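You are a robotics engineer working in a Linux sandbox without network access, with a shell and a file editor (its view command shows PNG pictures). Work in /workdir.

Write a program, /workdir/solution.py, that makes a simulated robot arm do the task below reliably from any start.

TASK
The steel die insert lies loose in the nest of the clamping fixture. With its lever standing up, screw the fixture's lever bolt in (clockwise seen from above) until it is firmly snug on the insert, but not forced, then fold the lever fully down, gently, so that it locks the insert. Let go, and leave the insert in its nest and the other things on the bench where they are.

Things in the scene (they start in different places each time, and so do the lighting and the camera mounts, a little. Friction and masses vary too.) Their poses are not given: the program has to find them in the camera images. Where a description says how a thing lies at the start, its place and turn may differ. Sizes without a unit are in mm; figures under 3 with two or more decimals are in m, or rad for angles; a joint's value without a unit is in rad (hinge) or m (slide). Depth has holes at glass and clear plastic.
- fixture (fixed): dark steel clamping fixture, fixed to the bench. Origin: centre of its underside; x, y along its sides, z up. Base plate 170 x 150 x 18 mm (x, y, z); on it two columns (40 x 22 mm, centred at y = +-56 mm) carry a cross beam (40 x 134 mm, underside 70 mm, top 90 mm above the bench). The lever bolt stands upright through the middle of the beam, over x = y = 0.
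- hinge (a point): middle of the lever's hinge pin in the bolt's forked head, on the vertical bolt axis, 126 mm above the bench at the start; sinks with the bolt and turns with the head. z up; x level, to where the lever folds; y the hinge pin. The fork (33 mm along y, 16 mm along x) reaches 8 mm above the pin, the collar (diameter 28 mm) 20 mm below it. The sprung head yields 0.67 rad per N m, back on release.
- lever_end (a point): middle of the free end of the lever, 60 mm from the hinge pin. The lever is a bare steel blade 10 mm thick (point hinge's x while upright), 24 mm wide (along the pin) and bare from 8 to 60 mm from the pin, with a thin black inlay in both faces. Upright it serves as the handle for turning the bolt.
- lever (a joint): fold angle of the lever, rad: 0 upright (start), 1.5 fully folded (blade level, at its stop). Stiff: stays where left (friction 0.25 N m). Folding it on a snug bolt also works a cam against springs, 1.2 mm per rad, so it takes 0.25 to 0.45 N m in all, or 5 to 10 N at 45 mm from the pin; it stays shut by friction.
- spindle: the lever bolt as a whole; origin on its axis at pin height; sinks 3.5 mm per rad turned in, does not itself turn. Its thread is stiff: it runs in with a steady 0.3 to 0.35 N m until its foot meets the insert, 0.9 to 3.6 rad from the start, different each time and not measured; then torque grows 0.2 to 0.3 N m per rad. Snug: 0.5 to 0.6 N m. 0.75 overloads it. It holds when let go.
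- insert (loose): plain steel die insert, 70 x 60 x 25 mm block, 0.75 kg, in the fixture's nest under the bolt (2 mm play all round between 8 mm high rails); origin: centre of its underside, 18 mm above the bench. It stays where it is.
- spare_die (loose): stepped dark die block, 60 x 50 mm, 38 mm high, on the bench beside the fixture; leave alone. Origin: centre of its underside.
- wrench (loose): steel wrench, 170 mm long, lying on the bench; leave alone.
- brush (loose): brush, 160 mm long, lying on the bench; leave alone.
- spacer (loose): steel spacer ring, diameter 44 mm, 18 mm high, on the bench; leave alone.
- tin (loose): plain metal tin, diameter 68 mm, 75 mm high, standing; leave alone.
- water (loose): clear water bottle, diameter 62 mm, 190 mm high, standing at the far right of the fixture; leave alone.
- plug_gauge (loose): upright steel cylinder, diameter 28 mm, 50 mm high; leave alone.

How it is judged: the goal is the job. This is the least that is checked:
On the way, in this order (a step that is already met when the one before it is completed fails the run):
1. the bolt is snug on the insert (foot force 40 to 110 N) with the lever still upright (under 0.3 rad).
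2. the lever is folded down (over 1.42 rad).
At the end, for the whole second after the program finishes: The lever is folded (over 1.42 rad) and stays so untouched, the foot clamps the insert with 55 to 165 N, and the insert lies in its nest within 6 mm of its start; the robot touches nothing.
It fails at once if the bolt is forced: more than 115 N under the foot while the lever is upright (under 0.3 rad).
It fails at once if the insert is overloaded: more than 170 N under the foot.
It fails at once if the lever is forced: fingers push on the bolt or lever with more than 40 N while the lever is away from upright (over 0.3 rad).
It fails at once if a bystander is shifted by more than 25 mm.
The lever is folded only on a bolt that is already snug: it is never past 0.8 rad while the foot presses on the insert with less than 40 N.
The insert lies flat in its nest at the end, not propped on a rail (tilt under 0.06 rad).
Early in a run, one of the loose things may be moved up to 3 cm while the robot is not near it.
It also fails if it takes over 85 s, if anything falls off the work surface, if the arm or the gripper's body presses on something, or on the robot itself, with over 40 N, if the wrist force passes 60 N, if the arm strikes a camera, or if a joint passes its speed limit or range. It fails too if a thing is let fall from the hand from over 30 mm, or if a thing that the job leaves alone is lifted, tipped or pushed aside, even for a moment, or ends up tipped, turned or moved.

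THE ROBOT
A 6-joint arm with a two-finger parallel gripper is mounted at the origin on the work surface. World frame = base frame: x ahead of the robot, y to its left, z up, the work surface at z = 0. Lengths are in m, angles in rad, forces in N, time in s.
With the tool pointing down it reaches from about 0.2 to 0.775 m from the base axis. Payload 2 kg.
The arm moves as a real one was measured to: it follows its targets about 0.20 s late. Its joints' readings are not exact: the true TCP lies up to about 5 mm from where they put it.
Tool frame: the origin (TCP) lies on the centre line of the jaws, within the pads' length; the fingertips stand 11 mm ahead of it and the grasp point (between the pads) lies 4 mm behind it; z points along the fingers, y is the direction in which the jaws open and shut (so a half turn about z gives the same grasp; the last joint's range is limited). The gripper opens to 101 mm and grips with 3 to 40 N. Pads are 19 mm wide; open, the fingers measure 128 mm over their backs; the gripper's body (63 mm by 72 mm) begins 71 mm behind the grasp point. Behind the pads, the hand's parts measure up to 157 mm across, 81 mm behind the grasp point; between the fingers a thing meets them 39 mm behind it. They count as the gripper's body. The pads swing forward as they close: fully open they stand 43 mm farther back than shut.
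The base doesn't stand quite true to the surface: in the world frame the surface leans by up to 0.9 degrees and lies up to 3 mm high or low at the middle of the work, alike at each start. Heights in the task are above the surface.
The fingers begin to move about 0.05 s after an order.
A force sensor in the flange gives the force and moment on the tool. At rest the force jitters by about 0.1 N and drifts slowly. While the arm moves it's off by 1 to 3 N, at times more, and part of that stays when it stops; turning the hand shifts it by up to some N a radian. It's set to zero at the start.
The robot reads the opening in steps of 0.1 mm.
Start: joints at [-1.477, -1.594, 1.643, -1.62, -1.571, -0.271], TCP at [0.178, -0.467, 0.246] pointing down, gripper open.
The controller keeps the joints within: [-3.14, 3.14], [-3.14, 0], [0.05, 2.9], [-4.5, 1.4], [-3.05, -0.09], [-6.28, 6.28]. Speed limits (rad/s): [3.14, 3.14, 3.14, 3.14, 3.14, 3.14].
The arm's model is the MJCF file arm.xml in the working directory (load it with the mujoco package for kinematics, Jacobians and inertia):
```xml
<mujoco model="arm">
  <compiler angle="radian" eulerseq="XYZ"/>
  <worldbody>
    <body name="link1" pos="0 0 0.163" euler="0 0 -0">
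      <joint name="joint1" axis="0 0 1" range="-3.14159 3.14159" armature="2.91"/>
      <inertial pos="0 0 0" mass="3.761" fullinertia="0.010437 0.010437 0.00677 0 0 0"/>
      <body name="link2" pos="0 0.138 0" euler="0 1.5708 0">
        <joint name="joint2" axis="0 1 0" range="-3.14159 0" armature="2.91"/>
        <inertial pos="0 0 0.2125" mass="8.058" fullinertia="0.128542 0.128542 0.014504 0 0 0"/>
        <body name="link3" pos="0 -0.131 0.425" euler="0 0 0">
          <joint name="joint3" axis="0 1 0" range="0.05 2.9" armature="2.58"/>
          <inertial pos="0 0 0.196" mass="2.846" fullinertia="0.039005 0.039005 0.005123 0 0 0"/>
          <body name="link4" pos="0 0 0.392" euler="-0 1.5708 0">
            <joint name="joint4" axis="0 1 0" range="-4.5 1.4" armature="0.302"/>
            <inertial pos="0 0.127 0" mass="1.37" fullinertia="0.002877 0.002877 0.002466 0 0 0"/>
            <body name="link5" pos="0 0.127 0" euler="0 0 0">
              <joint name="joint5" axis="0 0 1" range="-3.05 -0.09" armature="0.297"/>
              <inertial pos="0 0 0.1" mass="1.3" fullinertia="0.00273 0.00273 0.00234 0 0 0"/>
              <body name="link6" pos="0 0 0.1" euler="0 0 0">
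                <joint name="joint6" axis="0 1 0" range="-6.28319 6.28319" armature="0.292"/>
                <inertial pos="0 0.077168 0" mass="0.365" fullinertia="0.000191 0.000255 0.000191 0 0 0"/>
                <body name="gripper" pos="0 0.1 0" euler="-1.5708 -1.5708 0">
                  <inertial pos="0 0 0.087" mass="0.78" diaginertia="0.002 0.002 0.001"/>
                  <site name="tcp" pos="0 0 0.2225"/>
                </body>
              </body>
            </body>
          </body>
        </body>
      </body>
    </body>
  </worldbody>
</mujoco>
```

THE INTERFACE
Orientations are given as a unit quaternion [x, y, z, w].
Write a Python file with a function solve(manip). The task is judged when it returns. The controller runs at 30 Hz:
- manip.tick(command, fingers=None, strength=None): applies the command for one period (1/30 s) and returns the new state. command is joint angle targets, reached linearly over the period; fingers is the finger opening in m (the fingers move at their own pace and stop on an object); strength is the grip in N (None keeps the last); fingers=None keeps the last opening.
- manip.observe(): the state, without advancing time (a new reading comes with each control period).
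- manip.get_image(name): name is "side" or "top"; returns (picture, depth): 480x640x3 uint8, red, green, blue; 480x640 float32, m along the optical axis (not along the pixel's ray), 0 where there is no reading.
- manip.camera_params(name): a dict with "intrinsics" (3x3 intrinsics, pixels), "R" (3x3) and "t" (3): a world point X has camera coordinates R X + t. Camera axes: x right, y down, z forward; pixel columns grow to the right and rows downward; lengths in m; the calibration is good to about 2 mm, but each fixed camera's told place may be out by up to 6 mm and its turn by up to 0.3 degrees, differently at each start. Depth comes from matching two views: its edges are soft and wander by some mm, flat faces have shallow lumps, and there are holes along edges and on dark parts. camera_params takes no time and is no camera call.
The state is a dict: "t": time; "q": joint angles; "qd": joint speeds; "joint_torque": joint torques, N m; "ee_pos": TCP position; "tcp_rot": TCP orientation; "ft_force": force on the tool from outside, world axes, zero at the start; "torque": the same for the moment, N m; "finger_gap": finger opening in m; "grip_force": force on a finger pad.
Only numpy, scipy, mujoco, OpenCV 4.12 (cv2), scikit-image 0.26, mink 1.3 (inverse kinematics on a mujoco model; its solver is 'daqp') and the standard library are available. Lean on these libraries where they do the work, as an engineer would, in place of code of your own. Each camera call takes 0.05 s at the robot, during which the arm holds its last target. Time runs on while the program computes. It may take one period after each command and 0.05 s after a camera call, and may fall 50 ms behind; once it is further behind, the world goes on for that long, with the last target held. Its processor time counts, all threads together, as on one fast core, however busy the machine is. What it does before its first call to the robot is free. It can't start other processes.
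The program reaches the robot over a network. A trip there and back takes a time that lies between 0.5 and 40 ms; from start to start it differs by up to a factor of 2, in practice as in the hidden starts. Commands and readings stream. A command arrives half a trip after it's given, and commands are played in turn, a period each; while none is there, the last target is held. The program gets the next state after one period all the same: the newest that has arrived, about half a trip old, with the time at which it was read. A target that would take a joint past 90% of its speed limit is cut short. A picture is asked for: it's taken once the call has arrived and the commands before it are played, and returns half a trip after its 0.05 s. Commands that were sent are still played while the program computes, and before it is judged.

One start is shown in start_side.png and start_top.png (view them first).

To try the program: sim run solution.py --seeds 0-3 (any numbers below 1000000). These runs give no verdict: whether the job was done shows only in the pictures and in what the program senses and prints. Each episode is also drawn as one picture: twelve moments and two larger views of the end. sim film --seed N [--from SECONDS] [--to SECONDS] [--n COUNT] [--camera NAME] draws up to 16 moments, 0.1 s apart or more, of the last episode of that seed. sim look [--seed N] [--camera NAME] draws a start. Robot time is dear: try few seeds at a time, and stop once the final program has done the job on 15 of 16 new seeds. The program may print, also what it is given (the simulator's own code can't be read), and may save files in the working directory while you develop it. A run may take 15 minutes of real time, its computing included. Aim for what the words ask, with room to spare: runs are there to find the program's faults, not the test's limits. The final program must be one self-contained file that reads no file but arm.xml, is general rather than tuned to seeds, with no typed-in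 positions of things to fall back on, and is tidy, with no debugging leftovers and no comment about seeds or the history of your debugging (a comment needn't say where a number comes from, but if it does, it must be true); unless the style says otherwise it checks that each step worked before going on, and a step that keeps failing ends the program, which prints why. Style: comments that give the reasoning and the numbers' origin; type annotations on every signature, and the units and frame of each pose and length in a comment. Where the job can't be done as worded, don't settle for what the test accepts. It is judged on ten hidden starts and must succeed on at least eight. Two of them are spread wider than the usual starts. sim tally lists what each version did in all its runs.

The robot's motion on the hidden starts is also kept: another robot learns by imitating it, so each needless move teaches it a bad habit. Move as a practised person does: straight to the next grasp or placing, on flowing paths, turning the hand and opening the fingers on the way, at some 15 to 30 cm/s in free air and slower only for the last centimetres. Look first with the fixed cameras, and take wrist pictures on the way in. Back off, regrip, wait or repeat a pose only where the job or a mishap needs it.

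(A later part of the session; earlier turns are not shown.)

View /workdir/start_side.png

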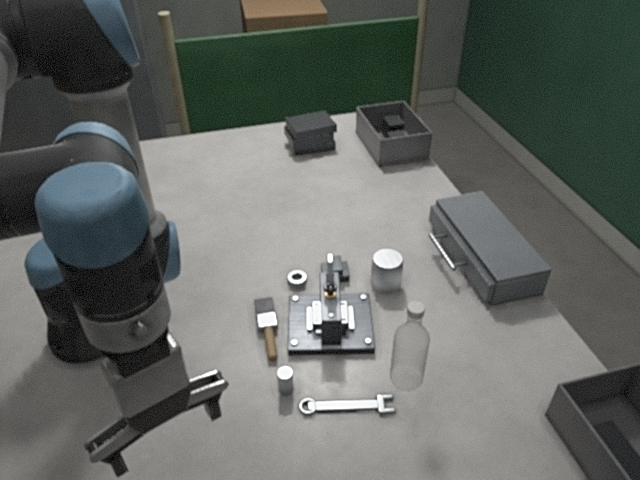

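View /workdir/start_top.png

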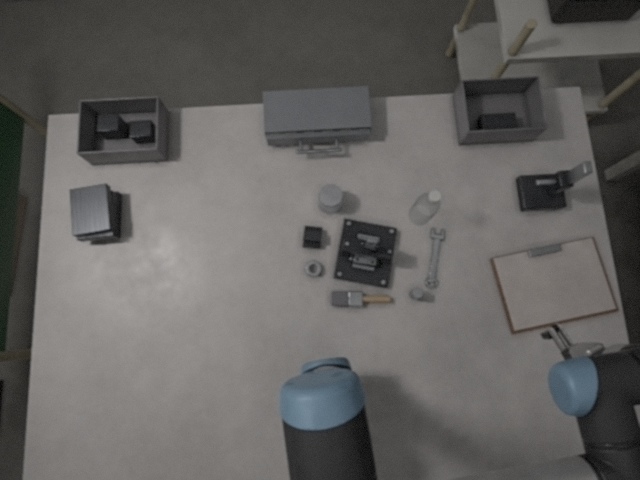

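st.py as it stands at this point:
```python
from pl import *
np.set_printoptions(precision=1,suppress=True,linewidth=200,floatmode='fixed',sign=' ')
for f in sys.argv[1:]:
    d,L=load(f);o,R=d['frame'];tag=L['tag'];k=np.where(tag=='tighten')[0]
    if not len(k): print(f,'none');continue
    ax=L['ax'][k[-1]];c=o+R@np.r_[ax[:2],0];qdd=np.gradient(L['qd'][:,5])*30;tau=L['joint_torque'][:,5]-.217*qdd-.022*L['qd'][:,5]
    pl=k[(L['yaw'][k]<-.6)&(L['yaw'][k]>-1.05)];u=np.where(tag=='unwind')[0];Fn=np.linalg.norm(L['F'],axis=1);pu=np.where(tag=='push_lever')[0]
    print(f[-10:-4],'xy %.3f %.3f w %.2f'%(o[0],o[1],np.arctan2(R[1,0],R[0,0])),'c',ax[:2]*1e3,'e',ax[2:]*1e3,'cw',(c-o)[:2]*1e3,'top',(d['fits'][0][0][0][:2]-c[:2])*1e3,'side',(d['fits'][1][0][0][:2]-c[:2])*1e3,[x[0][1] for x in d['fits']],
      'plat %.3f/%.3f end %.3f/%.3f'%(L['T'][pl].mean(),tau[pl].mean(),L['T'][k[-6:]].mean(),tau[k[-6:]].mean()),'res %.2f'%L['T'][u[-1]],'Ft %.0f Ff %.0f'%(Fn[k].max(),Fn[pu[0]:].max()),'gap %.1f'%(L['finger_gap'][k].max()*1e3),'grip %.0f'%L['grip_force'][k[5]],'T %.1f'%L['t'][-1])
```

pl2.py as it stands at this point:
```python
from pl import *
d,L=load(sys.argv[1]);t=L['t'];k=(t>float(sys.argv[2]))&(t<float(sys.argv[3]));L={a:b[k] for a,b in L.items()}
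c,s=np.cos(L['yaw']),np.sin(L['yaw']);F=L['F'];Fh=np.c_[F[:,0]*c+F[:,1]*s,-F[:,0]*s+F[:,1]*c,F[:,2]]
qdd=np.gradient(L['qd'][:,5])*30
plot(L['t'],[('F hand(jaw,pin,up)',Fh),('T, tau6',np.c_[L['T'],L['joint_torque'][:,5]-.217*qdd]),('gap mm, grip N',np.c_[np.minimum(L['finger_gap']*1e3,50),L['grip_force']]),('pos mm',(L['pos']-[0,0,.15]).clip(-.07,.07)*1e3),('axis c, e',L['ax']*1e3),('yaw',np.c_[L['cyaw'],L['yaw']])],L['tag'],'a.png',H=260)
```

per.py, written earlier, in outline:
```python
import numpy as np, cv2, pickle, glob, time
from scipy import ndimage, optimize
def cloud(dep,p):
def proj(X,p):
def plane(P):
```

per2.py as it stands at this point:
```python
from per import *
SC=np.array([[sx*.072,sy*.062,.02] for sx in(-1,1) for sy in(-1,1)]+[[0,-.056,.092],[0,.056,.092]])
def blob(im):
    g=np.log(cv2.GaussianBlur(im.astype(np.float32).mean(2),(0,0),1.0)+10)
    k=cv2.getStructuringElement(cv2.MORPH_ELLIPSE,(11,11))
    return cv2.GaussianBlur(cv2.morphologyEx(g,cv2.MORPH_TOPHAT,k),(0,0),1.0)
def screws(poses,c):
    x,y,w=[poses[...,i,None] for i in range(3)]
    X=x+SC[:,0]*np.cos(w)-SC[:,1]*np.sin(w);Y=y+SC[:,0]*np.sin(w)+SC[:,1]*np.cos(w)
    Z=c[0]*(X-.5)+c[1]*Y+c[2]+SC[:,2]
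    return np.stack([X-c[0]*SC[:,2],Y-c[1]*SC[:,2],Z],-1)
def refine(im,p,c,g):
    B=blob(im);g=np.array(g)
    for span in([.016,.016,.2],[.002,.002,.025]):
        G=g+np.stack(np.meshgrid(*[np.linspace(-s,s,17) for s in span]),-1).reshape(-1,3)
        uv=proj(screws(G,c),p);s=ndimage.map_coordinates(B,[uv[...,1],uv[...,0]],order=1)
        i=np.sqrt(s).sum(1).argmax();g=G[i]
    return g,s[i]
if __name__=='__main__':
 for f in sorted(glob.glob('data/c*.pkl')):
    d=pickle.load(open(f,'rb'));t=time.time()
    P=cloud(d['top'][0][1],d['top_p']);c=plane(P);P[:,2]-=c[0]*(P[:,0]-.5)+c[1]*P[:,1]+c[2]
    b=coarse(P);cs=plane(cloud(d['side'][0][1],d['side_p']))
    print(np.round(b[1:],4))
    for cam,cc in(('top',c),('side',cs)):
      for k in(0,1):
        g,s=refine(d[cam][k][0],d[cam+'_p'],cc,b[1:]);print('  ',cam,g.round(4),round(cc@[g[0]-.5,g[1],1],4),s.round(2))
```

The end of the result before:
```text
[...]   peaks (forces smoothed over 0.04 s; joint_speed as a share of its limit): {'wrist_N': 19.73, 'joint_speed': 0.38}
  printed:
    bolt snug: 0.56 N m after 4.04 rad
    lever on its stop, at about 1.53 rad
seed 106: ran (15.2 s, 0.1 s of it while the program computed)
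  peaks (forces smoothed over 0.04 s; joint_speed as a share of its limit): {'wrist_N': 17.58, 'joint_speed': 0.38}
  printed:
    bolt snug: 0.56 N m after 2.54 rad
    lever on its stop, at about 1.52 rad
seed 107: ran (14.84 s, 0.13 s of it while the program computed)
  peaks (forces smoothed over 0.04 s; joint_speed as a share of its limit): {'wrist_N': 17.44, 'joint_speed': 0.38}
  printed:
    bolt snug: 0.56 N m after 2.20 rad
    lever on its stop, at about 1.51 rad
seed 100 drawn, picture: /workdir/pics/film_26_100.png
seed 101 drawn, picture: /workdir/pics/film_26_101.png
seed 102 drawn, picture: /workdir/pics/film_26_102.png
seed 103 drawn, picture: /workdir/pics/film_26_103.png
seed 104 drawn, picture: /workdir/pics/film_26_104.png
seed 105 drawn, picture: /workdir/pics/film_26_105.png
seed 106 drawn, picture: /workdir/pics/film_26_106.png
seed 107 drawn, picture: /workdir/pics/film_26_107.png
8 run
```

```bash
cd /workdir; python mkdev.py; sim run dev.py --seeds 100 | grep -v drawn; f=$(ls -t data/r*|head -1); python st.py $(ls -t data/r*|head -3); python pl2.py $f 3 9
python - $f <<'E'
import pickle,sys,numpy as np,cv2
from per import proj
from per2 import screws
d=pickle.load(open(sys.argv[1],'rb'));o=[]
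for n,((g,s),b,gu) in zip(('top','side'),d['fits']):
    print(n,g,s,b,gu);(im,dep),p=d['img'][n];uv=proj(screws(g,[b[0],b[1],b[2]+.5*b[0]]),p);u,v=uv.mean(0).astype(int)
    c=cv2.resize(im[v-60:v+60,u-60:u+60,::-1],None,fx=6,fy=6,interpolation=cv2.INTER_CUBIC)
    for x in uv: cv2.circle(c,tuple(((x-[u-60,v-60]+.5)*6).astype(int)),20,(0,0,255))
    o.append(c)
cv2.imwrite('b.png',np.hstack(o))
E
```

View /workdir/b.png

View /workdir/a.png

```text
seed 100: ran (20.52 s, 0.16 s of it while the program computed)
  peaks (forces smoothed over 0.04 s; joint_speed as a share of its limit): {'wrist_N': 18.04, 'joint_speed': 0.38}
  printed:
    poor hold on the blade: gripping it again, on the axis just felt
    bolt snug: 0.56 N m after 4.80 rad
    lever on its stop, at about 1.53 rad
    data/r223263077.pkl
1 run
263077 xy 0.484 0.125 w -0.24 c [ 7.5  9.8] e [-0.1 -0.9] cw [ 9.7  7.7] top [-5.6 -6.0] side [-17.8   0.5] [6, 5] plat 0.330/0.332 end 0.557/0.553 res 0.04 Ft 11 Ff 19 gap 9.1 grip 41 T 18.8
161309 xy 0.511 -0.104 w 0.28 c [-12.4  10.2] e [-0.1 -0.9] cw [-14.7   6.4] top [ 6.6  5.9] side [-5.6 11.4] [6, 6] plat 0.343/0.349 end 0.558/0.553 res 0.03 Ft 10 Ff 22 gap 9.1 grip 43 T 18.0
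121565 xy 0.406 0.248 w 0.70 c [ 1.6 -8.9] e [-0.2  8.8] cw [ 7.0 -5.7] top [-1.2 -0.7] side [-4.7 -3.8] [6, 5] plat 0.348/0.358 end 0.562/0.554 res 0.03 Ft 7 Ff 25 gap 8.7 grip 43 T 16.7
top [ 0.48822222  0.12644444 -0.33795474] 6 [-0.01536326  0.00387523  0.01065185] [ 0.494       0.126      -0.34906585]
side [ 0.476       0.13288889 -0.14628807] 5 [-0.01571938  0.00687233  0.00431245] [ 0.494       0.126      -0.34906585]
```

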